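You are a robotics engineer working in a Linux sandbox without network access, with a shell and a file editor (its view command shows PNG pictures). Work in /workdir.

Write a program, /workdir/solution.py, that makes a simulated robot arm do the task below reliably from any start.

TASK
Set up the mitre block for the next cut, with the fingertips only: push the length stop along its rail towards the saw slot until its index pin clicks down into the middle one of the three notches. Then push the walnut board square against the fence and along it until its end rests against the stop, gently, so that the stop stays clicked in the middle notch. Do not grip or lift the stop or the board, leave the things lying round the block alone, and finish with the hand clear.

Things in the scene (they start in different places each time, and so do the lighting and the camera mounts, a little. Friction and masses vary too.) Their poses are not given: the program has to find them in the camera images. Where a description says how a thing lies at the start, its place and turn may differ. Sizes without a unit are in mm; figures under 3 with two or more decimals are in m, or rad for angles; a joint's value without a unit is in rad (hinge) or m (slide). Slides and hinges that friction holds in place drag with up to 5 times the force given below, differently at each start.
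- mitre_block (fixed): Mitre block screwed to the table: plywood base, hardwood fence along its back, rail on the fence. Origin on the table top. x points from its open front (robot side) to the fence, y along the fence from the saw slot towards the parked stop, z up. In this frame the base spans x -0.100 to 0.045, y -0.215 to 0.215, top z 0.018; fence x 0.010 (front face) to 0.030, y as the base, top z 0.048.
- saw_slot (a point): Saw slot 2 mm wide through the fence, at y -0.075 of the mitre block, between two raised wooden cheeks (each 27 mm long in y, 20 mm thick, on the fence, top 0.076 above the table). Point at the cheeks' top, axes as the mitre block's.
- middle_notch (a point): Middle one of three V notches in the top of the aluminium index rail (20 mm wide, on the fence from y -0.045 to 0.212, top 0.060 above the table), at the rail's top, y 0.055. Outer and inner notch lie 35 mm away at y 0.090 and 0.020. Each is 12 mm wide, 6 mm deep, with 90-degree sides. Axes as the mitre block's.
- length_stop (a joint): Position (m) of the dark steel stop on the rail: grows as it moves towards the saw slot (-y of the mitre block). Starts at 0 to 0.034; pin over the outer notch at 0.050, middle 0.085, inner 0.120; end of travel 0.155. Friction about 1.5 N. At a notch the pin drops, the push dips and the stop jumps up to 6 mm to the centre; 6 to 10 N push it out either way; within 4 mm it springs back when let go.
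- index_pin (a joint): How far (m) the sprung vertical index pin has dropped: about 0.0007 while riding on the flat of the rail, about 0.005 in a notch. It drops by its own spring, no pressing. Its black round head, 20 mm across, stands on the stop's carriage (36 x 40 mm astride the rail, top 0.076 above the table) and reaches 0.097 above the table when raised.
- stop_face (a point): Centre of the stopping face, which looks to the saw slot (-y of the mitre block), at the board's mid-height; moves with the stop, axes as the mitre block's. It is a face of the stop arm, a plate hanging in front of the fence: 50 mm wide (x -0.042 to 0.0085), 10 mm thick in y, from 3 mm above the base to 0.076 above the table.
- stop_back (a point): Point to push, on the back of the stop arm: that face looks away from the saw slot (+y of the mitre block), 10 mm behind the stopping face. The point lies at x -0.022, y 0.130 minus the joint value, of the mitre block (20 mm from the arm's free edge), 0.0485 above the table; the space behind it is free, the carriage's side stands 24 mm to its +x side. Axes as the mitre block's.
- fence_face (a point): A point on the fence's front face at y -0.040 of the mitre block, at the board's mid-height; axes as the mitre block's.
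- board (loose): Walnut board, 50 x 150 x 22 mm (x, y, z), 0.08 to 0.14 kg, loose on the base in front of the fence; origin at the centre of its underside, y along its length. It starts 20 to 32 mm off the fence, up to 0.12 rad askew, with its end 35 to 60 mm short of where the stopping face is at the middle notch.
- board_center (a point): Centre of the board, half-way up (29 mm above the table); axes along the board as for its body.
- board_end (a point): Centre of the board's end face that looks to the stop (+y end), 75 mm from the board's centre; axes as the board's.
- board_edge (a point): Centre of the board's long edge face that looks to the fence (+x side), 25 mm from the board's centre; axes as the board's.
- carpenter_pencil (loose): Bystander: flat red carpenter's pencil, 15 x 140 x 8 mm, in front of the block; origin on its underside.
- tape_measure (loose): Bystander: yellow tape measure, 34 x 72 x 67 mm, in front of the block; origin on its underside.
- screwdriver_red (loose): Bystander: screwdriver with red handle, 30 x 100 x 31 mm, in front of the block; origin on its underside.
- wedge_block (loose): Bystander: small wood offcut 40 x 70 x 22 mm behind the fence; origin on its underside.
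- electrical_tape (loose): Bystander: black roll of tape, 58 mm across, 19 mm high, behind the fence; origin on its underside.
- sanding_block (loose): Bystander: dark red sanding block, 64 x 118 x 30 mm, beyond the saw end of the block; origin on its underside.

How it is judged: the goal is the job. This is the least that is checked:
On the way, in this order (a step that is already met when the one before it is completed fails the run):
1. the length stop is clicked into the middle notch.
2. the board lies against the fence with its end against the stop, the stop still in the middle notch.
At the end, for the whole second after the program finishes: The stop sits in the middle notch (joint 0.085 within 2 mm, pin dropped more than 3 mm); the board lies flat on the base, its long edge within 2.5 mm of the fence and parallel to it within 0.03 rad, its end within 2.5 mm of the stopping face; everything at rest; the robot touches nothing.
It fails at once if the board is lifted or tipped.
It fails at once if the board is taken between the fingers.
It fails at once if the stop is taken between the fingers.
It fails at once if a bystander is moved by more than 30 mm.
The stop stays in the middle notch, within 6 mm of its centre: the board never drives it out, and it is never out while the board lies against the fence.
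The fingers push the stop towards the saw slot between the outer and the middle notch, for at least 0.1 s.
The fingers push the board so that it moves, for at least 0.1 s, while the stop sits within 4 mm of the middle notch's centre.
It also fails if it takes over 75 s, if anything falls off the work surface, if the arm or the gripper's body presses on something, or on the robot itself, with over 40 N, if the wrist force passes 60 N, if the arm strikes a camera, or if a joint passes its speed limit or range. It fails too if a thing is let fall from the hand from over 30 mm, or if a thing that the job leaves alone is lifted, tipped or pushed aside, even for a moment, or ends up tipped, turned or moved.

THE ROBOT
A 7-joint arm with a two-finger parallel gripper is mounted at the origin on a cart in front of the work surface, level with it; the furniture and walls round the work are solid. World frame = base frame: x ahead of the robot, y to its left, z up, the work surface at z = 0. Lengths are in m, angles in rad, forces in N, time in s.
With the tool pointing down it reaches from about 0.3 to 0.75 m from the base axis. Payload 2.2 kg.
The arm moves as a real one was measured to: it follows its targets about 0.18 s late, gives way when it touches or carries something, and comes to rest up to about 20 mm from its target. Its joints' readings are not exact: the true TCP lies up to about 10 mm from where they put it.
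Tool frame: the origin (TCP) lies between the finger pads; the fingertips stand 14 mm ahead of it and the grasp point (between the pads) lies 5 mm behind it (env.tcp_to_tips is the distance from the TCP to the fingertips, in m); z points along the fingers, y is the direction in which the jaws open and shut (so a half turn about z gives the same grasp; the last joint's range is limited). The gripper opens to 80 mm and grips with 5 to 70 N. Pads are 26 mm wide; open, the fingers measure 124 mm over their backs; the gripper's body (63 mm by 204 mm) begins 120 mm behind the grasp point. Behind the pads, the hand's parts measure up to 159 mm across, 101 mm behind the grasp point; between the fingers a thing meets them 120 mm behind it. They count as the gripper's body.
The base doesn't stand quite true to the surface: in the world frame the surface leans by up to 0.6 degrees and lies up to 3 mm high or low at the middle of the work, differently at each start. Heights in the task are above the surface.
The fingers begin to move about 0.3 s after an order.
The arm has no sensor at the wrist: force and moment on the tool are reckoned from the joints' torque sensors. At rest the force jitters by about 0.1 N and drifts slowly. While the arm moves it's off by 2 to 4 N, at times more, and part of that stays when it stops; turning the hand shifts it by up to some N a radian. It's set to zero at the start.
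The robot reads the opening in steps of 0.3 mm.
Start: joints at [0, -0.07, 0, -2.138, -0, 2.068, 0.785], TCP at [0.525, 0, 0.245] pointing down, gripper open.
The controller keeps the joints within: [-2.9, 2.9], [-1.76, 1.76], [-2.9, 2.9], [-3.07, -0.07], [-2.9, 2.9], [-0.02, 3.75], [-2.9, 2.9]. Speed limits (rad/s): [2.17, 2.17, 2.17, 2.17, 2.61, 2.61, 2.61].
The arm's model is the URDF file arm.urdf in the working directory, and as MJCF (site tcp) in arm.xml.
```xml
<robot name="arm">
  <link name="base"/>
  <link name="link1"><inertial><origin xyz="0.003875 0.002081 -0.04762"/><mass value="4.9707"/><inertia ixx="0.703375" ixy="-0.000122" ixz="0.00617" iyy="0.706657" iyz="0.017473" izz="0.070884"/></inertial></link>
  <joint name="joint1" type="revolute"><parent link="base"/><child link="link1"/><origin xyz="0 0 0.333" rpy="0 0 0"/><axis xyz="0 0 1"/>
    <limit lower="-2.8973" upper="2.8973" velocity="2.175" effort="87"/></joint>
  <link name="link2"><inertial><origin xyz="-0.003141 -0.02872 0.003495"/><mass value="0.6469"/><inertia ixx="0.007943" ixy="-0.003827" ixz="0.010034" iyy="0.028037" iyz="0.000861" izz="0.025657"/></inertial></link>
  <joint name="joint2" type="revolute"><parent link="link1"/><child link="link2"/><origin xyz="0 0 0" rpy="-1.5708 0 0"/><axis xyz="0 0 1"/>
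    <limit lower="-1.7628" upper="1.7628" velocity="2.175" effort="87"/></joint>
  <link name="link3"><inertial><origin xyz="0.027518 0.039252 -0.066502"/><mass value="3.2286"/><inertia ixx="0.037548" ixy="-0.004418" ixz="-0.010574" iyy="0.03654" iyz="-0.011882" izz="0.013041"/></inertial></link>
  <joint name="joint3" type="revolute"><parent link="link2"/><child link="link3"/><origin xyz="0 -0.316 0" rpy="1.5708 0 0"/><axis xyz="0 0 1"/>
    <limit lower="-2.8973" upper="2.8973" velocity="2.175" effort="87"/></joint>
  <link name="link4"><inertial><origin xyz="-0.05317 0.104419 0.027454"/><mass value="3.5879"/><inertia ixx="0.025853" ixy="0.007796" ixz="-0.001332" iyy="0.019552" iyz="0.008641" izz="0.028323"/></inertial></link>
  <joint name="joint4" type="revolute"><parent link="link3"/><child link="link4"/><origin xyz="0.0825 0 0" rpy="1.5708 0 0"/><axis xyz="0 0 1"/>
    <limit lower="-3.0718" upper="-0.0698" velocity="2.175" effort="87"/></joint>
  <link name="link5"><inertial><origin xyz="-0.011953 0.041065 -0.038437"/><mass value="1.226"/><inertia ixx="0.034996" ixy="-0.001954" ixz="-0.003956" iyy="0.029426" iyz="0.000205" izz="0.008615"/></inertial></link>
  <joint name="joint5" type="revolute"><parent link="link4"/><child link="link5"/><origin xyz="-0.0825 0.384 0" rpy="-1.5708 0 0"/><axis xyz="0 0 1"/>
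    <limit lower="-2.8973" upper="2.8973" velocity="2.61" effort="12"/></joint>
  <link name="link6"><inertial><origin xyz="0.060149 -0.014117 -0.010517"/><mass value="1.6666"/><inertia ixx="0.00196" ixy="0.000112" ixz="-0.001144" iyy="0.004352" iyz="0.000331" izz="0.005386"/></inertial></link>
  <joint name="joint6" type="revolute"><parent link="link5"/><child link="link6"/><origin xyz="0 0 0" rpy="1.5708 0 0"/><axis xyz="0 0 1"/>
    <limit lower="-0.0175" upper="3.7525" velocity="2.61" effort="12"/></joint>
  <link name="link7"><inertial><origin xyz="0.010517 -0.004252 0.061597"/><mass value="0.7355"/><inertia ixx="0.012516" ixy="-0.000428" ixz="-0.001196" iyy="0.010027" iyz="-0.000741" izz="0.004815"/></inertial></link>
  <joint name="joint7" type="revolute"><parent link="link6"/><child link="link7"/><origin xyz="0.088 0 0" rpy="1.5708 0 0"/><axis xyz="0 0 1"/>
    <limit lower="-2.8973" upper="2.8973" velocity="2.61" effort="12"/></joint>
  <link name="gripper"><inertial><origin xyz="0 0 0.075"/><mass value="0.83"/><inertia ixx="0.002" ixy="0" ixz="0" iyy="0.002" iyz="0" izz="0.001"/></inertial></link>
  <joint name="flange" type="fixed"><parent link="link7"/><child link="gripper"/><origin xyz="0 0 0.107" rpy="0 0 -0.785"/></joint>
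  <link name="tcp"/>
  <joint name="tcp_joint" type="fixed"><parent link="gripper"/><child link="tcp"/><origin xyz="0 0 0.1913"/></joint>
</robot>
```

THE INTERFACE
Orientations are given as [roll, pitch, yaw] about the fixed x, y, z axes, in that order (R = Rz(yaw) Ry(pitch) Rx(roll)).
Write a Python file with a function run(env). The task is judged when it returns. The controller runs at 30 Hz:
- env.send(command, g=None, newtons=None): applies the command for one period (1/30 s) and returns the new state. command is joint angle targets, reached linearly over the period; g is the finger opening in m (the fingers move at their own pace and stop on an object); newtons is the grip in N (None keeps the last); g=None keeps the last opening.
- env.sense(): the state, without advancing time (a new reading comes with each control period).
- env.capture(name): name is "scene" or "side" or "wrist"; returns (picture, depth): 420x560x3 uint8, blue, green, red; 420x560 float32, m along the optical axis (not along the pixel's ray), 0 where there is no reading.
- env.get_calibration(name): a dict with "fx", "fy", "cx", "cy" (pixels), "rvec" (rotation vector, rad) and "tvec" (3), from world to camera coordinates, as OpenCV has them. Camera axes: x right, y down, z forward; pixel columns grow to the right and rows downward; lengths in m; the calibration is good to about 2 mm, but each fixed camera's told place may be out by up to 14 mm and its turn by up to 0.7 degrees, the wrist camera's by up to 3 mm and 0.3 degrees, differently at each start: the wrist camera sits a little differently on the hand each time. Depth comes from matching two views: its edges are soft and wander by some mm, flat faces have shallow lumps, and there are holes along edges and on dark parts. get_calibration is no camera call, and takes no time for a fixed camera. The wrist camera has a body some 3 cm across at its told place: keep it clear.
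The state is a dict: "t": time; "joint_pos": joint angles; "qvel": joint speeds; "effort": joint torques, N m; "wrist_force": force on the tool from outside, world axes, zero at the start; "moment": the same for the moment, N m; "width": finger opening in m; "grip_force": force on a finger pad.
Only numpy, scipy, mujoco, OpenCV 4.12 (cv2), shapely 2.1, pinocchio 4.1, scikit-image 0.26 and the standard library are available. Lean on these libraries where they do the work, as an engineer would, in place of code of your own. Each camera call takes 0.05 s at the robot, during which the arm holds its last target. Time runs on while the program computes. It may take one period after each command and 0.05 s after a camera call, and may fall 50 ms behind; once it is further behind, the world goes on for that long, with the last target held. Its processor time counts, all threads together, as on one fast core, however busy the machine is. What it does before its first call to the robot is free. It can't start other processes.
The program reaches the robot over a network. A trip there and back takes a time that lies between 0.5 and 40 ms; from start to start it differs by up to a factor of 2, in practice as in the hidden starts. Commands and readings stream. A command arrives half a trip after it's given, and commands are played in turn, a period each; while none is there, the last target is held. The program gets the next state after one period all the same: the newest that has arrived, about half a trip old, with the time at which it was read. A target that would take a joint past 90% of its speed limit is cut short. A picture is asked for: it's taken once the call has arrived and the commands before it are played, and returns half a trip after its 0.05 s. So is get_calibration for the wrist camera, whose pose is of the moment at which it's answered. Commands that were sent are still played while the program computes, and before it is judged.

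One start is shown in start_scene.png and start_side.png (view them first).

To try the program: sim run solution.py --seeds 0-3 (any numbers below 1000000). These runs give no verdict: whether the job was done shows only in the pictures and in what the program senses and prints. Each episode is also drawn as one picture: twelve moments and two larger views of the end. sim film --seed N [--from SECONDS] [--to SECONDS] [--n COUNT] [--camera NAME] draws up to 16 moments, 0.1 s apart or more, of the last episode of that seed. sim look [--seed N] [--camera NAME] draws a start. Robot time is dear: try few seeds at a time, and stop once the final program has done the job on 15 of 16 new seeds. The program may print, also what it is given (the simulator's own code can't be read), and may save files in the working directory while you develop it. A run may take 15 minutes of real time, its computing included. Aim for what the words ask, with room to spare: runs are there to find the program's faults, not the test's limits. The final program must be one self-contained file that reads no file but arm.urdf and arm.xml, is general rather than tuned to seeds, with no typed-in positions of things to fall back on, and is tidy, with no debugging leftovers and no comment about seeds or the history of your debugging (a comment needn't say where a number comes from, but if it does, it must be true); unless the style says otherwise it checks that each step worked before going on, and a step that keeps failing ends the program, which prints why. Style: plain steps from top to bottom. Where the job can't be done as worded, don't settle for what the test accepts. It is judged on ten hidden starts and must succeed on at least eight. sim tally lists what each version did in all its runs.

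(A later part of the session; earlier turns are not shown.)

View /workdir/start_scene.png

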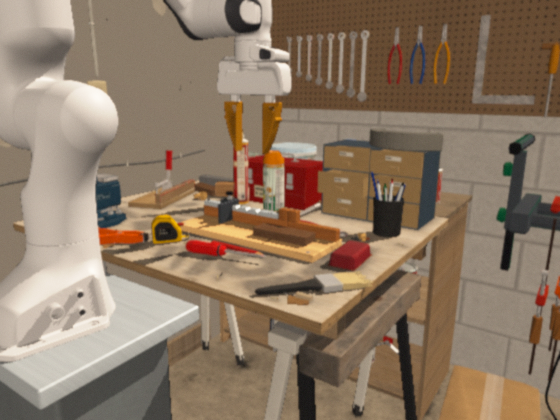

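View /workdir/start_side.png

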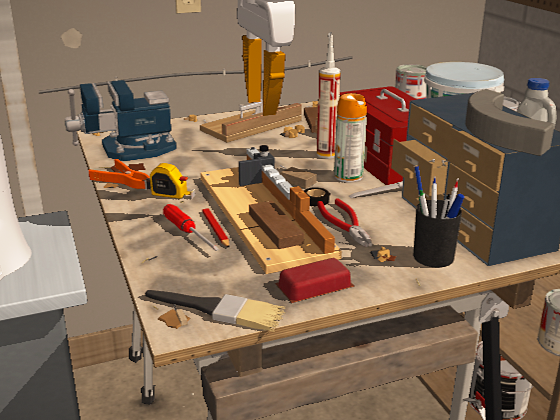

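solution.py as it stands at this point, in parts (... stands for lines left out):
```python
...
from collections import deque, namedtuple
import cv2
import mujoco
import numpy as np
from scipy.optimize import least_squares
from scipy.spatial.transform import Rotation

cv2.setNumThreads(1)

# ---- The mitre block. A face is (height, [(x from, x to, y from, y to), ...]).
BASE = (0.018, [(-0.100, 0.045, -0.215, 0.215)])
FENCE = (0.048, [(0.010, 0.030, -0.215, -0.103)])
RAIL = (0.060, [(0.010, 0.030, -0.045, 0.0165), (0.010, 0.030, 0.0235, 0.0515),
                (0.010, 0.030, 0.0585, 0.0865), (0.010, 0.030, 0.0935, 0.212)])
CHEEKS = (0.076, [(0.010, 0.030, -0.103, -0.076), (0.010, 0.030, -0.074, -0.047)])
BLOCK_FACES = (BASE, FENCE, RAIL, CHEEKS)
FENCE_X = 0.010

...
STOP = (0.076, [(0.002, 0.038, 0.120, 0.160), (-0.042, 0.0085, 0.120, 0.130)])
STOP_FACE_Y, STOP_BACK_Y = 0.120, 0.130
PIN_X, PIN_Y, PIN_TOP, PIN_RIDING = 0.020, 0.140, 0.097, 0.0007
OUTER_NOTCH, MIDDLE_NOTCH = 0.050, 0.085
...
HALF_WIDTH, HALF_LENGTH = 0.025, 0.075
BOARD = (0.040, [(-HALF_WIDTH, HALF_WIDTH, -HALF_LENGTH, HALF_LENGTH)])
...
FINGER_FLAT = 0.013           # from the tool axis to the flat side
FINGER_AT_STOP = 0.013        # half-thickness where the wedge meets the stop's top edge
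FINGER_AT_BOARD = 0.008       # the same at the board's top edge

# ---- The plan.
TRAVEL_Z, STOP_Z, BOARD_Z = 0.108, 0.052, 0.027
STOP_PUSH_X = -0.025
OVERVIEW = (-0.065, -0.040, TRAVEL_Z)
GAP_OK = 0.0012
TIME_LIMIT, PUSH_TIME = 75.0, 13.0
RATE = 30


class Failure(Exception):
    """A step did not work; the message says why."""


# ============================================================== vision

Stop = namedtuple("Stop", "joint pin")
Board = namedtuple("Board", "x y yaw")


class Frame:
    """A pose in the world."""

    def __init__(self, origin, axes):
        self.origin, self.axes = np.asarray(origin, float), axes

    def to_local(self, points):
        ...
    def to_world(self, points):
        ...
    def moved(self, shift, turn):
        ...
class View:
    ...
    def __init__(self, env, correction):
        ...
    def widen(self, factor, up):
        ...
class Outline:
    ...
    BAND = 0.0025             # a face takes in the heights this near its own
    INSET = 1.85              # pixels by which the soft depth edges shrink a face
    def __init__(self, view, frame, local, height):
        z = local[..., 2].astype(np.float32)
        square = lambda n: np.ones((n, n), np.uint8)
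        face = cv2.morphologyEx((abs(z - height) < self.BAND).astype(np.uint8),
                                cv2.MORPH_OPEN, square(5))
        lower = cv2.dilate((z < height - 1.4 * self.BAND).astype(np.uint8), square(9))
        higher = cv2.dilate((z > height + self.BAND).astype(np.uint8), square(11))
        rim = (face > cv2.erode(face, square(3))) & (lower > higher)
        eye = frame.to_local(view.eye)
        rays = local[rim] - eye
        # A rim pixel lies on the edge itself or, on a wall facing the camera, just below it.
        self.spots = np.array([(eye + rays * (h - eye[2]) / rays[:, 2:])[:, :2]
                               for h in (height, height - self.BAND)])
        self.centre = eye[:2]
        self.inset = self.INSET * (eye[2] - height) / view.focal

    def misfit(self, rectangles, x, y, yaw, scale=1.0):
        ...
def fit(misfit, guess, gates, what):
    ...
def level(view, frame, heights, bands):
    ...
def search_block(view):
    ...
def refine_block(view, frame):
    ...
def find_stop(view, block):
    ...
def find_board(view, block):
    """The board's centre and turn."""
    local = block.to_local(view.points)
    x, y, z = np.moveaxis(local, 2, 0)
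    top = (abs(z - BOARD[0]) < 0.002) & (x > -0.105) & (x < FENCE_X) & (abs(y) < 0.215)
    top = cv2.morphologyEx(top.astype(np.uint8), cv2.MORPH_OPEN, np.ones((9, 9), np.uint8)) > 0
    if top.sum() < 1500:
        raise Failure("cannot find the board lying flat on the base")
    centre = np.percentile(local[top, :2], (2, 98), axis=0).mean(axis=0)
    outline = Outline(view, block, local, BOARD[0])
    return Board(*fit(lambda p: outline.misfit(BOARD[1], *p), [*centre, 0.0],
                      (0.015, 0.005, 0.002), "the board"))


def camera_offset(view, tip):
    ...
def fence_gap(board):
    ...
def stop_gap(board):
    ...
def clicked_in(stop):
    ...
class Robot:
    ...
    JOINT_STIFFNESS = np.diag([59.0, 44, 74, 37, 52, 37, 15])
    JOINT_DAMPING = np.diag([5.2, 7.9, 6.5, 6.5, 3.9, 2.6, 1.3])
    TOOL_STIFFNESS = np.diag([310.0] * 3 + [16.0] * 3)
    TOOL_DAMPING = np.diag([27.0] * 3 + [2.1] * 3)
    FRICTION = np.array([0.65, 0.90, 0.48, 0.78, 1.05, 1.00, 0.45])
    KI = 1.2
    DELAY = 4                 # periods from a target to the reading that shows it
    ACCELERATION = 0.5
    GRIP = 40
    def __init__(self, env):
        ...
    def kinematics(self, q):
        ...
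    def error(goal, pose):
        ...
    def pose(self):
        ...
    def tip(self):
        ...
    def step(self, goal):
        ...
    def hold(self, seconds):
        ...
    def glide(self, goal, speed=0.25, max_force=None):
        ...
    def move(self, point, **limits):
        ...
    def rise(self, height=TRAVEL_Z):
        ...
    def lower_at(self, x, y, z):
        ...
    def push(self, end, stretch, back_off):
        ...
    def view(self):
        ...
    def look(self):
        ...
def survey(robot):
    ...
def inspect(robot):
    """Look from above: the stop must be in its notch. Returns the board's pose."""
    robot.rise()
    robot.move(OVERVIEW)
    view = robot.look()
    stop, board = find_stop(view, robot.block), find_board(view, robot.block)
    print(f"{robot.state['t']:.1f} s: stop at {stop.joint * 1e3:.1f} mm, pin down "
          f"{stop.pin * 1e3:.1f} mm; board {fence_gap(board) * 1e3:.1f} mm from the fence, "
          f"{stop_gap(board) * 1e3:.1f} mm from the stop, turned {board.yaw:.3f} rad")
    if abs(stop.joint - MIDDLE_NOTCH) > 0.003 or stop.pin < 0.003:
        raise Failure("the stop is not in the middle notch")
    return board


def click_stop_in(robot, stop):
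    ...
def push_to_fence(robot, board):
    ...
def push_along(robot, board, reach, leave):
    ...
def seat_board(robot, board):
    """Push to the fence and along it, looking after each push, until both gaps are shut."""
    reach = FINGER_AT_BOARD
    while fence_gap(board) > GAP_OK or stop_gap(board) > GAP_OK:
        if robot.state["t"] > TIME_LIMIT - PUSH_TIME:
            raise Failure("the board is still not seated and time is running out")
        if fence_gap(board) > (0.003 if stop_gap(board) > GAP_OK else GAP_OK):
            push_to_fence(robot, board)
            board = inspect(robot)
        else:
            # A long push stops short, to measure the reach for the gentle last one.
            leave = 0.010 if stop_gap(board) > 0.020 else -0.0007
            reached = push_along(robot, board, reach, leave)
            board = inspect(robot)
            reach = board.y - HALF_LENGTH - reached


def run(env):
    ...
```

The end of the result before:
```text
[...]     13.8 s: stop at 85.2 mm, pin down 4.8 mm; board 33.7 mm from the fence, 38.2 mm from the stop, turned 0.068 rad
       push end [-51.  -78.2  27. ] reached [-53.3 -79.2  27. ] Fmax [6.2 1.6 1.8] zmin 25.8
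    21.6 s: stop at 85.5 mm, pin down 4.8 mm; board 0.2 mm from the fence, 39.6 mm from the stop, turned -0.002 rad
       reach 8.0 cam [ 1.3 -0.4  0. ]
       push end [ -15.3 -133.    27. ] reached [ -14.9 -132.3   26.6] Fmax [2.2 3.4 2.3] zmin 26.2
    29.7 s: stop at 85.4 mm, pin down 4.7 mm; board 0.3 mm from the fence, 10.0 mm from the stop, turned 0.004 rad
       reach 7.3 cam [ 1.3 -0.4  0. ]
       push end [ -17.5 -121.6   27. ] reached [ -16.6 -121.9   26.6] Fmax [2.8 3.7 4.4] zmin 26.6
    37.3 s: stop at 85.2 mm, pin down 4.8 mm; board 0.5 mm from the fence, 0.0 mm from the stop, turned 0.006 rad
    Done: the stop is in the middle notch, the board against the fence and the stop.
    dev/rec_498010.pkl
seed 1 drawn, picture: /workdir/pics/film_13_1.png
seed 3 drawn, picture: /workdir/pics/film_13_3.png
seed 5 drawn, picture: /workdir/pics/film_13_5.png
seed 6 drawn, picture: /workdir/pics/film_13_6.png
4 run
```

```bash
cd /workdir; python - <<'E'
s=open('solution.py').read()
def rep(a,b):
    global s
    assert a in s,a
    s=s.replace(a,b)
rep("    if abs(stop.joint - MIDDLE_NOTCH) > 0.003 or stop.pin < 0.003:","    if not clicked_in(stop):")
rep("""# ---- The mitre block. A face is (height, [(x from, x to, y from, y to), ...]).
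""","""# ---- The mitre block. A face is (height, [(x from, x to, y from, y to), ...]).
# The rail is split at the notches, as wide as they are at Outline.BAND below its top.
""")
rep("TIME_LIMIT, PUSH_TIME = 75.0, 13.0\n","TIME_LIMIT, PUSH_TIME = 75.0, 13.0    # PUSH_TIME covers one more push, a look and leaving\n")
rep('''    reach = FINGER_AT_BOARD
    while''','''    reach = FINGER_AT_BOARD
    while''')
rep('''        if fence_gap(board) > (0.003 if stop_gap(board) > GAP_OK else GAP_OK):
''','''        if fence_gap(board) > 0.003 or stop_gap(board) <= GAP_OK:
''')
rep("        square = lambda n: np.ones((n, n), np.uint8)\n","")
rep("class Frame:",'''def square(size):
    return np.ones((size, size), np.uint8)


class Frame:''')
rep("np.ones((9, 9), np.uint8)) > 0","square(9)) > 0")
open('solution.py','w').write(s)
E
sed -n '255,460p' solution.py; sim run solution.py --seeds 100-107 | grep -v drawn
```

```text
class Robot:
    """Straight fingertip moves in the block's frame, and looks at the block.

    The arm acts like a soft spring with sticking joints. Its targets are set
    ahead by the stretch needed to overcome inertia, damping and friction, and
    slow integral feedback on the fingertip's pose takes up the rest.
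    """

    JOINT_STIFFNESS = np.diag([59.0, 44, 74, 37, 52, 37, 15])
    JOINT_DAMPING = np.diag([5.2, 7.9, 6.5, 6.5, 3.9, 2.6, 1.3])
    TOOL_STIFFNESS = np.diag([310.0] * 3 + [16.0] * 3)
    TOOL_DAMPING = np.diag([27.0] * 3 + [2.1] * 3)
    FRICTION = np.array([0.65, 0.90, 0.48, 0.78, 1.05, 1.00, 0.45])
    KI = 1.2
    DELAY = 4                 # periods from a target to the reading that shows it
    ACCELERATION = 0.5
    GRIP = 40

    def __init__(self, env):
        self.env = env
        self.model = mujoco.MjModel.from_xml_path("arm.xml")
        self.data = mujoco.MjData(self.model)
        self.state = env.sense()
        self.q = np.array(self.state["joint_pos"])
        self.goal = self.kinematics(self.q)[0]
        self.recent = deque([self.goal] * (self.DELAY + 1), self.DELAY + 1)
        self.speed = np.zeros(7)
        self.integral = np.zeros(6)
        self.push_axis = np.zeros(3)      # no feedback along this direction
        self.camera_offset = np.zeros(3)
        self.block = None

    def kinematics(self, q):
        """The fingertip's pose and Jacobian."""
        self.data.qpos[:] = q
        mujoco.mj_kinematics(self.model, self.data)
        mujoco.mj_comPos(self.model, self.data)
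        axes = self.data.site("tcp").xmat.reshape(3, 3).copy()
        tip = self.data.site("tcp").xpos + self.env.tcp_to_tips * axes[:, 2]
        jac = np.zeros((6, 7))
        mujoco.mj_jac(self.model, self.data, jac[:3], jac[3:], tip, self.model.body("gripper").id)
        return Frame(tip, axes), jac

    @staticmethod
    def error(goal, pose):
        return np.r_[goal.origin - pose.origin,
                     Rotation.from_matrix(goal.axes @ pose.axes.T).as_rotvec()]

    def pose(self):
        return self.kinematics(self.state["joint_pos"])[0]

    def tip(self):
        return self.block.to_local(self.pose().origin)

    def step(self, goal):
        """One control period towards the goal pose."""
        self.goal = goal
        self.recent.append(goal)
        before = self.q
        for _ in range(2):
            pose, jac = self.kinematics(self.q)
            inverse = np.linalg.pinv(jac)
            self.q = self.q + inverse @ self.error(goal, pose)
        speed = (self.q - before) * RATE
        inertia = np.zeros(7)
        mujoco.mj_crb(self.model, self.data)
        mujoco.mj_mulM(self.model, self.data, inertia, (speed - self.speed) * RATE)
        self.speed = speed
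        error = self.error(self.recent[0], self.pose())
        stretch = self.push_axis @ error[:3]
        error[:3] -= stretch * self.push_axis
        if stretch < 0.004:       # pressed harder, friction pins the fingers and it would wind up
            self.integral = np.clip(self.integral + self.KI * error / RATE, -0.05, 0.05)
        torque = (inertia + (self.JOINT_DAMPING + jac.T @ self.TOOL_DAMPING @ jac) @ speed
                  + self.FRICTION * np.tanh((speed + self.KI * inverse @ error) / 0.01))
        stiffness = self.JOINT_STIFFNESS + jac.T @ self.TOOL_STIFFNESS @ jac
        target = self.q + np.linalg.solve(stiffness, torque) + inverse @ self.integral
        self.state = self.env.send(target, g=0.0, newtons=self.GRIP)

    def hold(self, seconds):
        for _ in range(round(seconds * RATE)):
            self.step(self.goal)

    def glide(self, goal, speed=0.25, max_force=None):
        """Move smoothly to the goal pose."""
        start = self.goal
        way = self.error(goal, start)
        length, turn = np.linalg.norm(way[:3]), np.linalg.norm(way[3:])
        seconds = max(0.4, 1.9 * length / speed, np.sqrt(5.8 * length / self.ACCELERATION), 3 * turn)
        force = np.array(self.state["wrist_force"])
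        for u in np.linspace(0, 1, round(seconds * RATE) + 1)[1:]:
            part = way * u ** 3 * (10 - 15 * u + 6 * u * u)
            self.step(Frame(start.origin + part[:3],
                            Rotation.from_rotvec(part[3:]).as_matrix() @ start.axes))
            if max_force and np.linalg.norm(self.state["wrist_force"] - force) > max_force:
                raise Failure("the fingers ran into something")

    def move(self, point, **limits):
        """Move the fingertip to the point, with the hand pointing down, square to the block."""
        down = np.diag([1.0, -1.0, -1.0])
        self.glide(Frame(self.block.to_world(point), self.block.axes @ down), **limits)

    def rise(self, height=TRAVEL_Z):
        lift = max(0.0, height - self.block.to_local(self.goal.origin)[2])
        self.glide(Frame(self.goal.origin + lift * self.block.axes[:, 2], self.goal.axes))

    def lower_at(self, x, y, z):
        """Travel to above the point and come straight down on it."""
        self.move((x, y, TRAVEL_Z))
        self.move((x, y, z), speed=0.13, max_force=12)
        self.hold(0.2)

    def push(self, end, stretch, back_off):
        """Push straight on to the end point, slowing as it nears, then back off.

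        The goal may run past the end by `stretch` and no more, which limits the
        force. Returns the point at which the fingertip stopped.
        """
        end = self.block.to_world(end)
        axis = end - self.goal.origin
        axis /= np.linalg.norm(axis)
        self.push_axis, speed = axis, 0.0
        while (left := (end - self.pose().origin) @ axis) > 0:
            if (self.goal.origin - end) @ axis > stretch:
                break
            speed = min(speed + 0.15 / RATE, np.clip(2.0 * left, 0.005, 0.030))
            self.step(Frame(self.goal.origin + axis * speed / RATE, self.goal.axes))
        self.hold(0.2)
        reached = self.pose().origin
        back = (self.goal.origin - reached) @ axis + back_off
        self.glide(Frame(self.goal.origin - axis * back, self.goal.axes))
        self.push_axis = np.zeros(3)
        return self.block.to_local(reached)

    def view(self):
        return View(self.env, self.pose().axes @ self.camera_offset)

    def look(self):
        """Come to rest, take a picture and bring the block's pose up to date."""
        self.hold(0.2)
        for _ in range(10):
            before = self.pose().origin
            self.hold(0.1)
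            if np.linalg.norm(self.pose().origin - before) < 0.0002:
                break
        view = self.view()
        self.block = refine_block(view, self.block)
        return view


# ============================================================== the job

def survey(robot):
    """Shut the fingers, true the camera on them, and find the block and the stop."""
    robot.hold(1.2)
    for _ in range(10):
        if robot.state["width"] < 0.002:
            break
        robot.hold(0.2)
    else:
        raise Failure("the fingers do not shut")
    robot.camera_offset = camera_offset(robot.view(), robot.pose())
    robot.block = search_block(robot.view())
    return find_stop(robot.look(), robot.block)


def inspect(robot):
    """Look from above: the stop must be in its notch. Returns the board's pose."""
    robot.rise()
    robot.move(OVERVIEW)
    view = robot.look()
    stop, board = find_stop(view, robot.block), find_board(view, robot.block)
    print(f"{robot.state['t']:.1f} s: stop at {stop.joint * 1e3:.1f} mm, pin down "
          f"{stop.pin * 1e3:.1f} mm; board {fence_gap(board) * 1e3:.1f} mm from the fence, "
          f"{stop_gap(board) * 1e3:.1f} mm from the stop, turned {board.yaw:.3f} rad")
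    if not clicked_in(stop):
        raise Failure("the stop is not in the middle notch")
    return board


def click_stop_in(robot, stop):
    """Push the stop through the outer notch, then on by what the camera says is left."""
    contact = STOP_BACK_Y + FINGER_AT_STOP
    robot.lower_at(STOP_PUSH_X, contact - stop.joint + 0.014, STOP_Z)
    y = contact - OUTER_NOTCH - 0.012
    for _ in range(5):
        reached = robot.push((STOP_PUSH_X, y, STOP_Z), stretch=0.030, back_off=0.005)
        stop = find_stop(robot.look(), robot.block)
        if clicked_in(stop):
            return
        if stop.joint > MIDDLE_NOTCH + 0.001:
            raise Failure("the stop went past the middle notch")
        y = reached[1] - 0.85 * (MIDDLE_NOTCH - stop.joint)
    raise Failure("the stop does not click into the middle notch")


def push_to_fence(robot, board):
    """Push the middle of the board's front edge until the fence squares it up."""
    robot.lower_at(board.x - HALF_WIDTH - FINGER_FLAT - 0.010, board.y, BOARD_Z)
    flush = FENCE_X - 2 * HALF_WIDTH - FINGER_FLAT
    robot.push((flush + 0.002, board.y, BOARD_Z), stretch=0.004, back_off=0.010)


def push_along(robot, board, reach, leave):
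    """Push the board's end along the fence until `leave` is left to the stop.

seed 100: ran (41.37 s, 0.9 s of it while the program computed)
  peaks (forces smoothed over 0.04 s; joint_speed as a share of its limit): {'wrist_N': 13.47, 'joint_speed': 0.2}
  printed:
    14.7 s: stop at 84.9 mm, pin down 5.0 mm; board 27.7 mm from the fence, 51.9 mm from the stop, turned 0.059 rad
    22.5 s: stop at 84.9 mm, pin down 5.0 mm; board 0.3 mm from the fence, 53.4 mm from the stop, turned 0.003 rad
    31.2 s: stop at 85.0 mm, pin down 5.0 mm; board 0.1 mm from the fence, 9.9 mm from the stop, turned -0.000 rad
    38.8 s: stop at 84.7 mm, pin down 5.1 mm; board 0.2 mm from the fence, 0.4 mm from the stop, turned 0.001 rad
    Done: the stop is in the middle notch, the board against the fence and the stop.
seed 101: ran (42.12 s, 0.92 s of it while the program computed)
  peaks (forces smoothed over 0.04 s; joint_speed as a share of its limit): {'wrist_N': 14.54, 'joint_speed': 0.19}
  printed:
    14.9 s: stop at 85.4 mm, pin down 5.1 mm; board 34.3 mm from the fence, 57.8 mm from the stop, turned 0.048 rad
    23.0 s: stop at 85.3 mm, pin down 5.2 mm; board 0.2 mm from the fence, 58.0 mm from the stop, turned 0.005 rad
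    31.9 s: stop at 85.1 mm, pin down 5.1 mm; board 0.0 mm from the fence, 11.0 mm from the stop, turned 0.003 rad
    39.5 s: stop at 85.3 mm, pin down 5.2 mm; board 0.0 mm from the fence, 0.4 mm from the stop, turned 0.001 rad
    Done: the stop is in the middle notch, the board against the fence and the stop.
seed 102: ran (39.7 s, 0.91 s of it while the program computed)
  peaks (forces smoothed over 0.04 s; joint_speed as a share of its limit): {'wrist_N': 11.24, 'joint_speed': 0.18}
  printed:
    13.1 s: stop at 85.3 mm, pin down 4.8 mm; board 36.9 mm from the fence, 50.9 mm from the stop, turned -0.076 rad
    21.1 s: stop at 85.4 mm, pin down 4.8 mm; board 0.1 mm from the fence, 49.6 mm from the stop, turned 0.002 rad
    29.6 s: stop at 85.0 mm, pin down 4.8 mm; board 0.2 mm from the fence, 7.9 mm from the stop, turned 0.002 rad
    37.1 s: stop at 85.2 mm, pin down 4.8 mm; board 0.1 mm from the fence, 0.6 mm from the stop, turned 0.001 rad
    Done: the stop is in the middle notch, the board against the fence and the stop.
seed 103: ran (40.18 s, 0.8 s of it while the program computed)
  peaks (forces smoothed over 0.04 s; joint_speed as a share of its limit): {'wrist_N': 11.85, 'joint_speed': 0.2}
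  printed:
    13.2 s: stop at 85.3 mm, pin down 4.9 mm; board 25.5 mm from the fence, 54.8 mm from the stop, turned 0.055 rad
    21.1 s: stop at 85.3 mm, pin down 4.9 mm; board 0.7 mm from the fence, 55.2 mm from the stop, turned -0.007 rad
    29.8 s: stop at 85.2 mm, pin down 5.0 mm; board 0.4 mm from the fence, 9.4 mm from the stop, turned 0.002 rad
    37.6 s: stop at 85.3 mm, pin down 5.0 mm; board 0.3 mm from the fence, 0.3 mm from the stop, turned -0.002 rad
    Done: the stop is in the middle notch, the board against the fence and the stop.
seed 104: ran (40.03 s, 0.91 s of it while the program computed)
  peaks (forces smoothed over 0.04 s; joint_speed as a share of its limit): {'wrist_N': 13.07, 'joint_speed': 0.2}
  printed:
    13.8 s: stop at 85.1 mm, pin down 5.0 mm; board 22.1 mm from the fence, 48.2 mm from the stop, turned -0.012 rad
    21.3 s: stop at 84.9 mm, pin down 5.0 mm; board 0.3 mm from the fence, 48.1 mm from the stop, turned 0.003 rad
    29.8 s: stop at 85.1 mm, pin down 4.9 mm; board 0.1 mm from the fence, 10.5 mm from the stop, turned 0.001 rad
    37.5 s: stop at 84.9 mm, pin down 4.9 mm; board 0.1 mm from the fence, 0.1 mm from the stop, turned 0.000 rad
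    Done: the stop is in the middle notch, the board against the fence and the stop.
seed 105: ran (40.7 s, 0.85 s of it while the program computed)
  peaks (forces smoothed over 0.04 s; joint_speed as a share of its limit): {'wrist_N': 13.78, 'joint_speed': 0.18}
  printed:
    14.4 s: stop at 85.4 mm, pin down 5.1 mm; board 31.4 mm from the fence, 38.1 mm from the stop, turned 0.029 rad
    22.3 s: stop at 85.5 mm, pin down 5.0 mm; board 0.3 mm from the fence, 38.1 mm from the stop, turned 0.005 rad
    30.4 s: stop at 85.6 mm, pin down 5.1 mm; board 0.7 mm from the fence, 10.2 mm from the stop, turned -0.008 rad
    38.1 s: stop at 85.2 mm, pin down 5.3 mm; board 0.5 mm from the fence, -0.1 mm from the stop, turned -0.006 rad
    Done: the stop is in the middle notch, the board against the fence and the stop.
seed 106: ran (39.79 s, 0.82 s of it while the program computed)
  peaks (forces smoothed over 0.04 s; joint_speed as a share of its limit): {'wrist_N': 11.14, 'joint_speed': 0.21}
  printed:
    12.8 s: stop at 85.2 mm, pin down 5.3 mm; board 33.4 mm from the fence, 51.8 mm from the stop, turned -0.043 rad
    20.9 s: stop at 85.0 mm, pin down 5.2 mm; board 0.4 mm from the fence, 52.0 mm from the stop, turned -0.006 rad
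    29.5 s: stop at 84.9 mm, pin down 5.2 mm; board 0.4 mm from the fence, 10.0 mm from the stop, turned 0.005 rad
    37.2 s: stop at 84.9 mm, pin down 5.2 mm; board 0.4 mm from the fence, 0.1 mm from the stop, turned 0.004 rad
    Done: the stop is in the middle notch, the board against the fence and the stop.
seed 107: ran (40.07 s, 0.9 s of it while the program computed)
  peaks (forces smoothed over 0.04 s; joint_speed as a share of its limit): {'wrist_N': 11.72, 'joint_speed': 0.22}
  printed:
    13.5 s: stop at 85.2 mm, pin down 5.0 mm; board 37.1 mm from the fence, 49.8 mm from the stop, turned -0.078 rad
    21.3 s: stop at 84.6 mm, pin down 4.9 mm; board 0.5 mm from the fence, 48.3 mm from the stop, turned 0.004 rad
    29.8 s: stop at 84.9 mm, pin down 4.9 mm; board 1.0 mm from the fence, 9.1 mm from the stop, turned 0.009 rad
    37.5 s: stop at 84.8 mm, pin down 4.8 mm; board 0.8 mm from the fence, -0.1 mm from the stop, turned -0.003 rad
    Done: the stop is in the middle notch, the board against the fence and the stop.
8 run
```

```bash
cd /workdir; ls pics | tail -30; sim film --seed 101 --from 16 --to 38 --n 16 --camera wrist;  sim film --seed 101 --from 4 --to 38 --n 16 --camera side
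```

```text
film_13_1.png
film_13_3.png
film_13_5.png
film_13_6.png
film_1_0.png
film_21_100.png
film_21_101.png
film_21_102.png
film_21_103.png
film_21_104.png
film_21_105.png
film_21_106.png
film_21_107.png
film_2_0.png
film_4_0.png
film_4_1.png
film_5_0.png
film_9_1.png
film_9_2.png
film_9_3.png
film_9_4.png
look_1.png
look_2.png
look_3.png
look_4.png
look_5.png
picture: /workdir/pics/part_0_101.png
picture: /workdir/pics/part_1_101.png
```

View /workdir/pics/part_0_101.png

View /workdir/pics/part_1_101.png

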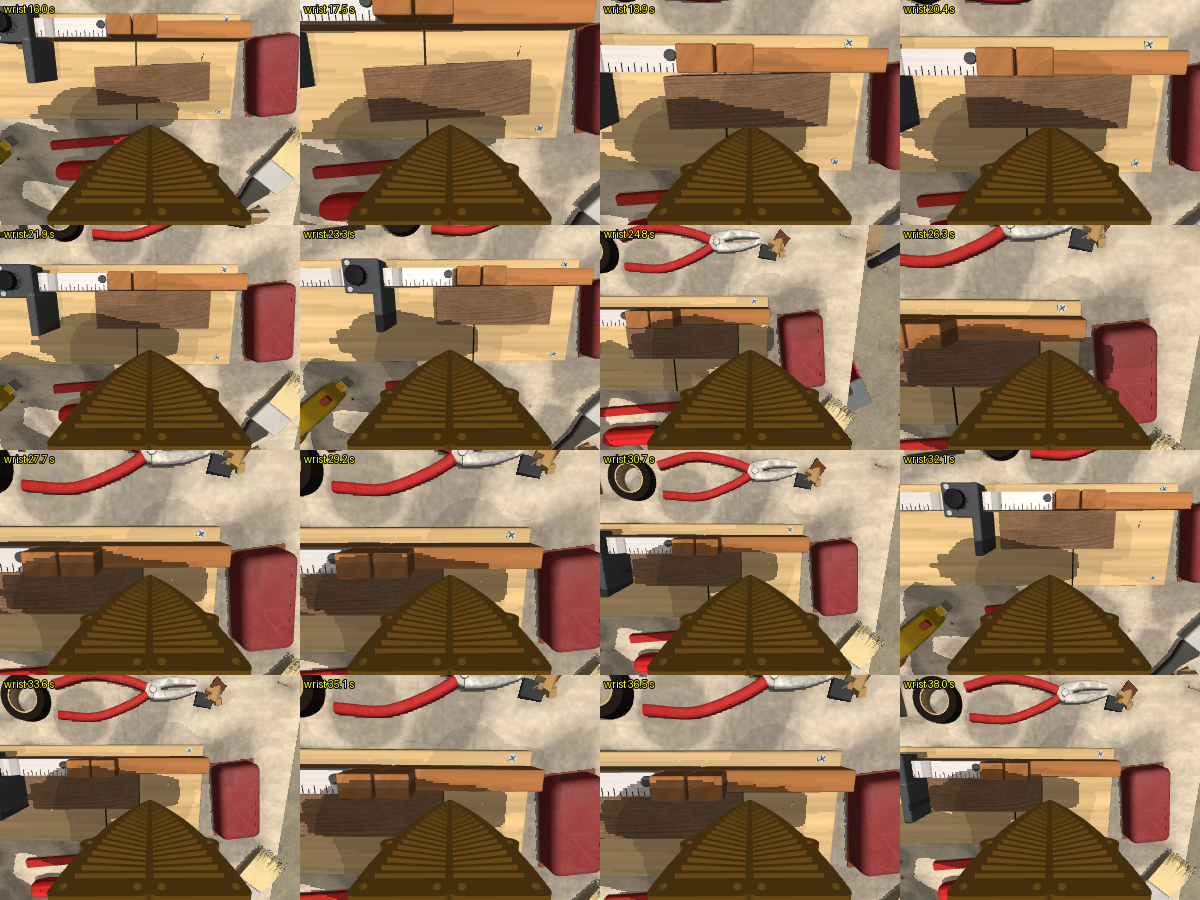

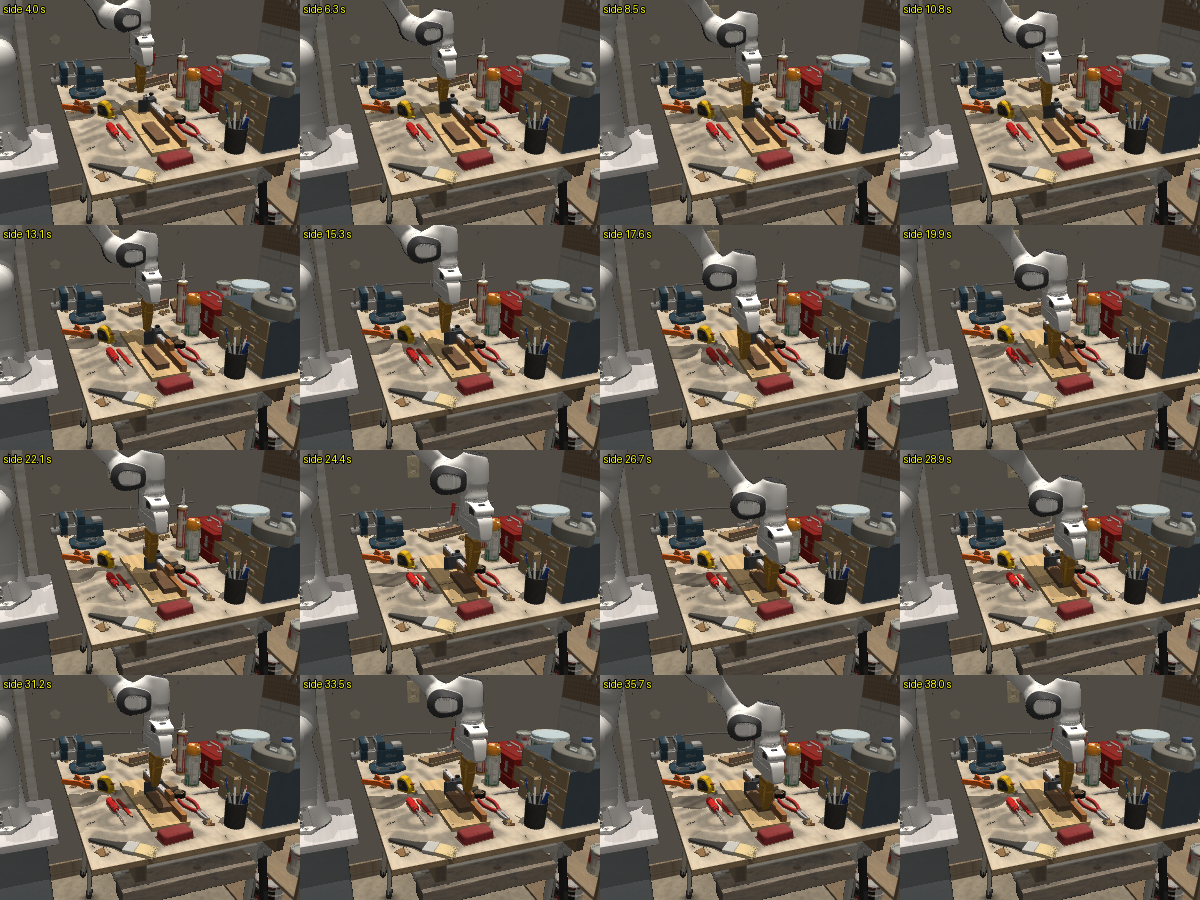

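```bash
cd /workdir; python - <<'E'
s=open('solution.py').read()
a='''    def tip(self):
        return self.block.to_local(self.pose().origin)

'''
assert a in s and '.tip()' not in s
open('solution.py','w').write(s.replace(a,''))
E
sim run solution.py --seeds 108-115 | grep -v drawn | grep -v printed; sim tally
python - <<'E'
import cv2,glob,numpy as np
ims=[cv2.imread(glob.glob('/workdir/pics/film_*_%d.png'%s)[0])[675:1030,:600] for s in range(100,116)]
ims=[cv2.resize(i,(480,284),interpolation=cv2.INTER_AREA) for i in ims]
cv2.imwrite('/workdir/dev/a.png',np.vstack([np.hstack(ims[i:i+4]) for i in range(0,16,4)]))
E
```

View /workdir/dev/a.png

```text
seed 108: ran (40.37 s, 0.93 s of it while the program computed)
  peaks (forces smoothed over 0.04 s; joint_speed as a share of its limit): {'wrist_N': 9.71, 'joint_speed': 0.25}
    13.8 s: stop at 84.9 mm, pin down 5.8 mm; board 32.9 mm from the fence, 43.2 mm from the stop, turned 0.105 rad
    21.6 s: stop at 85.0 mm, pin down 5.8 mm; board 0.2 mm from the fence, 46.2 mm from the stop, turned 0.002 rad
    30.0 s: stop at 85.0 mm, pin down 5.8 mm; board 0.3 mm from the fence, 10.3 mm from the stop, turned 0.004 rad
    37.8 s: stop at 85.1 mm, pin down 5.8 mm; board 0.2 mm from the fence, -0.1 mm from the stop, turned 0.001 rad
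    Done: the stop is in the middle notch, the board against the fence and the stop.
seed 109: ran (41.26 s, 0.88 s of it while the program computed)
  peaks (forces smoothed over 0.04 s; joint_speed as a share of its limit): {'wrist_N': 11.69, 'joint_speed': 0.2}
    14.4 s: stop at 85.1 mm, pin down 5.0 mm; board 30.2 mm from the fence, 55.9 mm from the stop, turned 0.007 rad
    22.4 s: stop at 85.3 mm, pin down 5.0 mm; board -0.1 mm from the fence, 57.1 mm from the stop, turned 0.000 rad
    31.3 s: stop at 84.8 mm, pin down 5.1 mm; board -0.0 mm from the fence, 10.1 mm from the stop, turned 0.002 rad
    38.7 s: stop at 85.2 mm, pin down 5.1 mm; board 0.0 mm from the fence, 0.4 mm from the stop, turned -0.003 rad
    Done: the stop is in the middle notch, the board against the fence and the stop.
seed 110: ran (41.75 s, 0.82 s of it while the program computed)
  peaks (forces smoothed over 0.04 s; joint_speed as a share of its limit): {'wrist_N': 14.0, 'joint_speed': 0.19}
    14.8 s: stop at 85.1 mm, pin down 5.3 mm; board 28.8 mm from the fence, 58.5 mm from the stop, turned -0.099 rad
    22.6 s: stop at 85.6 mm, pin down 5.1 mm; board 0.4 mm from the fence, 57.6 mm from the stop, turned 0.006 rad
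    31.4 s: stop at 85.1 mm, pin down 5.1 mm; board 0.2 mm from the fence, 11.1 mm from the stop, turned -0.002 rad
    39.2 s: stop at 85.1 mm, pin down 5.3 mm; board 0.3 mm from the fence, 0.3 mm from the stop, turned -0.003 rad
    Done: the stop is in the middle notch, the board against the fence and the stop.
seed 111: ran (38.62 s, 0.8 s of it while the program computed)
  peaks (forces smoothed over 0.04 s; joint_speed as a share of its limit): {'wrist_N': 10.16, 'joint_speed': 0.19}
    12.7 s: stop at 85.1 mm, pin down 5.1 mm; board 35.9 mm from the fence, 46.0 mm from the stop, turned -0.066 rad
    20.4 s: stop at 84.8 mm, pin down 5.1 mm; board 0.5 mm from the fence, 44.4 mm from the stop, turned 0.003 rad
    28.8 s: stop at 84.8 mm, pin down 5.0 mm; board 0.4 mm from the fence, 9.7 mm from the stop, turned -0.003 rad
    36.0 s: stop at 84.7 mm, pin down 5.1 mm; board 0.5 mm from the fence, -0.1 mm from the stop, turned -0.001 rad
    Done: the stop is in the middle notch, the board against the fence and the stop.
seed 112: ran (41.43 s, 0.89 s of it while the program computed)
  peaks (forces smoothed over 0.04 s; joint_speed as a share of its limit): {'wrist_N': 12.75, 'joint_speed': 0.28}
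    14.2 s: stop at 85.3 mm, pin down 5.6 mm; board 25.7 mm from the fence, 55.5 mm from the stop, turned 0.009 rad
    22.3 s: stop at 85.1 mm, pin down 5.5 mm; board 0.1 mm from the fence, 56.6 mm from the stop, turned 0.001 rad
    31.1 s: stop at 85.1 mm, pin down 5.5 mm; board 0.1 mm from the fence, 10.9 mm from the stop, turned 0.002 rad
    38.9 s: stop at 85.2 mm, pin down 5.6 mm; board -0.0 mm from the fence, 0.3 mm from the stop, turned -0.003 rad
    Done: the stop is in the middle notch, the board against the fence and the stop.
seed 113: ran (40.64 s, 0.88 s of it while the program computed)
  peaks (forces smoothed over 0.04 s; joint_speed as a share of its limit): {'wrist_N': 13.62, 'joint_speed': 0.2}
    14.2 s: stop at 84.9 mm, pin down 5.0 mm; board 28.1 mm from the fence, 46.1 mm from the stop, turned -0.073 rad
    21.9 s: stop at 84.9 mm, pin down 5.0 mm; board 0.4 mm from the fence, 44.5 mm from the stop, turned -0.002 rad
    30.2 s: stop at 85.0 mm, pin down 5.0 mm; board 0.5 mm from the fence, 10.9 mm from the stop, turned 0.005 rad
    38.1 s: stop at 84.9 mm, pin down 5.0 mm; board 0.1 mm from the fence, -0.4 mm from the stop, turned 0.002 rad
    Done: the stop is in the middle notch, the board against the fence and the stop.
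seed 114: ran (39.48 s, 0.88 s of it while the program computed)
  peaks (forces smoothed over 0.04 s; joint_speed as a share of its limit): {'wrist_N': 9.73, 'joint_speed': 0.18}
    13.3 s: stop at 85.0 mm, pin down 4.9 mm; board 28.5 mm from the fence, 42.4 mm from the stop, turned 0.103 rad
    20.8 s: stop at 85.2 mm, pin down 4.9 mm; board 0.2 mm from the fence, 44.1 mm from the stop, turned 0.003 rad
    29.2 s: stop at 85.0 mm, pin down 4.9 mm; board -0.0 mm from the fence, 8.3 mm from the stop, turned -0.001 rad
    36.9 s: stop at 85.1 mm, pin down 5.0 mm; board 0.3 mm from the fence, 0.4 mm from the stop, turned 0.006 rad
    Done: the stop is in the middle notch, the board against the fence and the stop.
seed 115: ran (40.91 s, 0.97 s of it while the program computed)
  peaks (forces smoothed over 0.04 s; joint_speed as a share of its limit): {'wrist_N': 12.35, 'joint_speed': 0.22}
    14.6 s: stop at 85.2 mm, pin down 5.3 mm; board 35.5 mm from the fence, 44.6 mm from the stop, turned -0.067 rad
    22.4 s: stop at 84.9 mm, pin down 5.2 mm; board 0.3 mm from the fence, 43.1 mm from the stop, turned -0.004 rad
    30.7 s: stop at 84.9 mm, pin down 5.2 mm; board 0.9 mm from the fence, 7.9 mm from the stop, turned -0.011 rad
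    38.3 s: stop at 85.1 mm, pin down 5.2 mm; board 1.0 mm from the fence, 0.2 mm from the stop, turned -0.008 rad
    Done: the stop is in the middle notch, the board against the fence and the stop.
8 run
version 1, dev/probe.py: 1 runs, on seeds 0; peak wrist force 0 N, highest fall 0 mm, largest shift of a thing to be left alone 0 mm
version 2, dev/try.py: 1 runs, on seeds 0; peak wrist force 16 N, highest fall 0 mm, largest shift of a thing to be left alone 0 mm
version 3, dev/probe2.py: 2 runs, on seeds 0-1; peak wrist force 2 N, highest fall 0 mm, largest shift of a thing to be left alone 0 mm
version 4, dev/try.py: 1 runs, on seeds 0; peak wrist force 15 N, highest fall 0 mm, largest shift of a thing to be left alone 0 mm
version 5, dev/try.py: 4 runs, on seeds 1-4; peak wrist force 12 N, highest fall 0 mm, largest shift of a thing to be left alone 0 mm
version 6, dev/try.py: 4 runs, on seeds 1,3,5-6; peak wrist force 12 N, highest fall 0 mm, largest shift of a thing to be left alone 0 mm
version 7, solution.py: 8 runs, on seeds 100-107; peak wrist force 14 N, highest fall 0 mm, largest shift of a thing to be left alone 0 mm
version 8, solution.py as it stands: 8 runs, on seeds 108-115; peak wrist force 14 N, highest fall 0 mm, largest shift of a thing to be left alone 0 mm
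```

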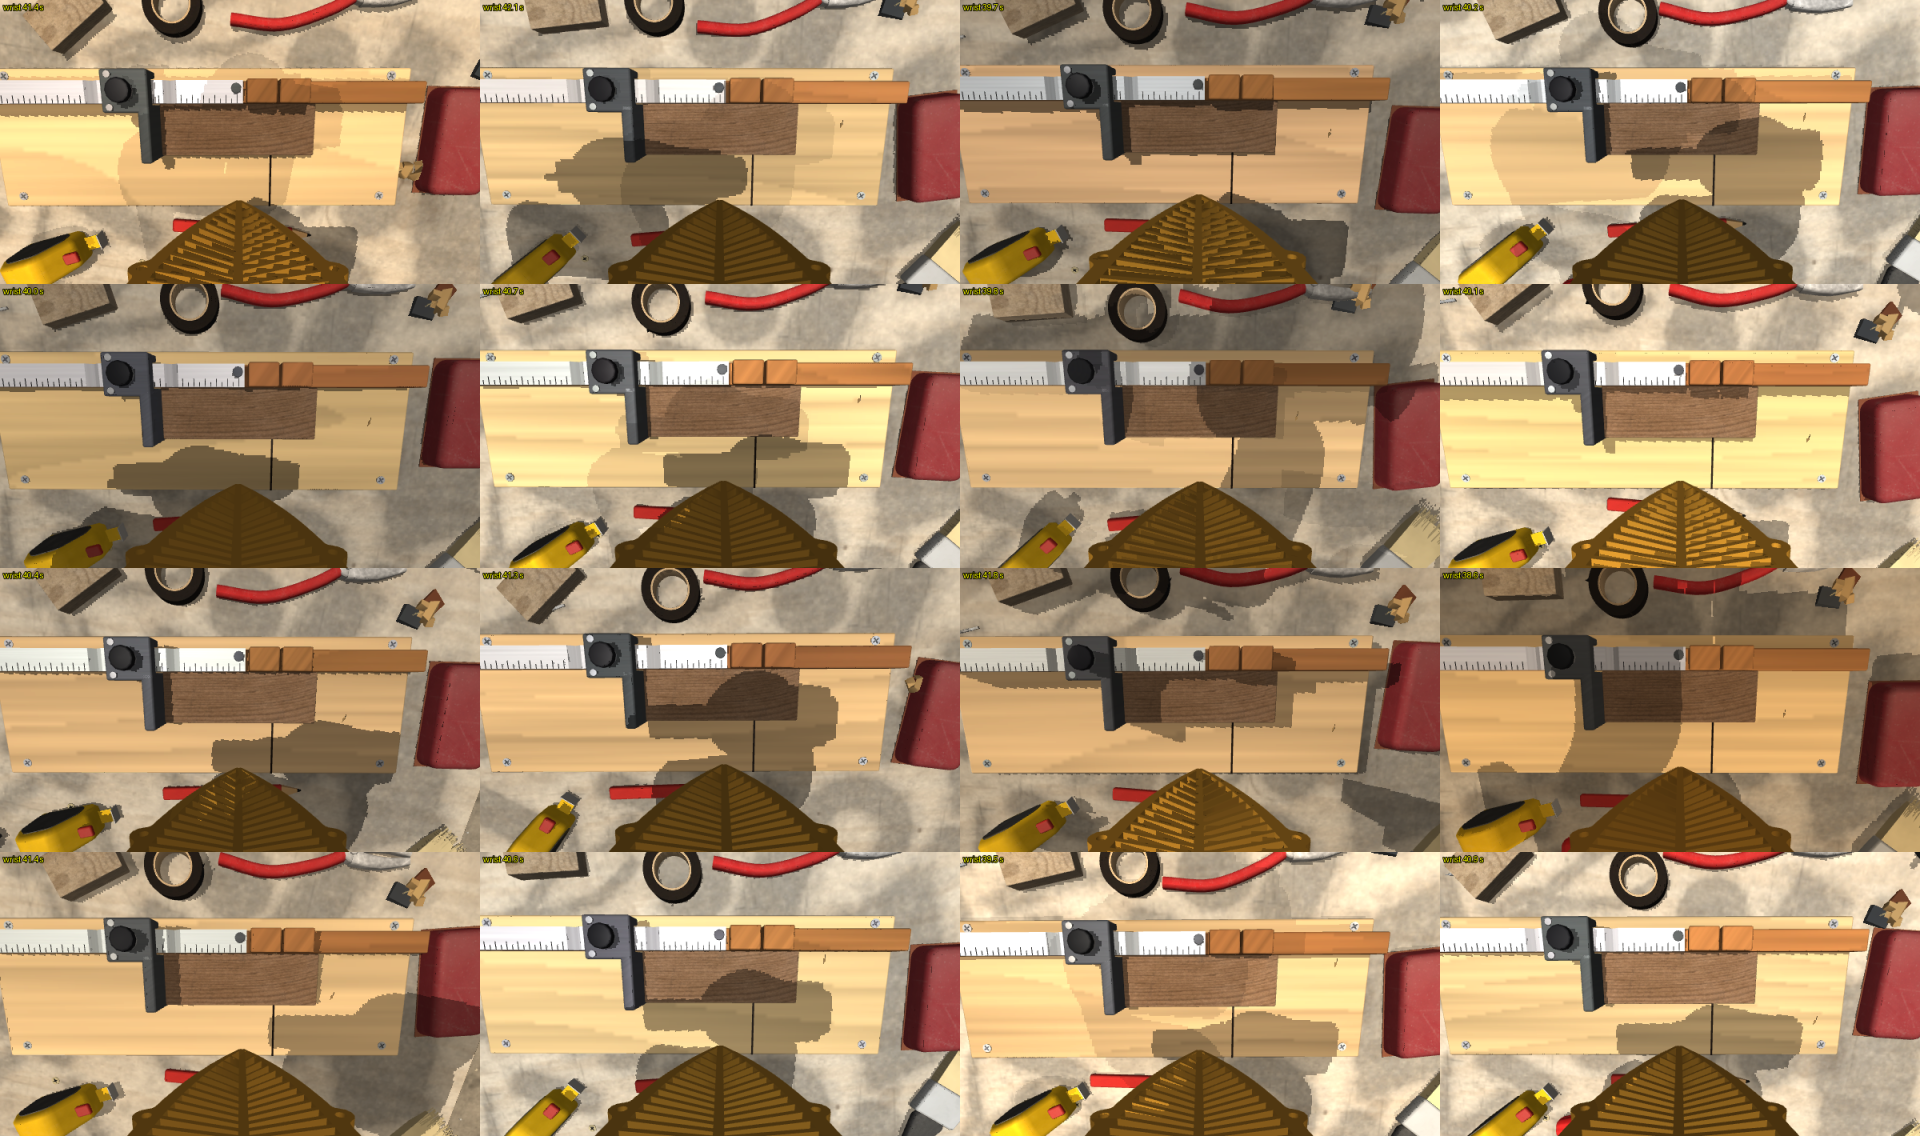

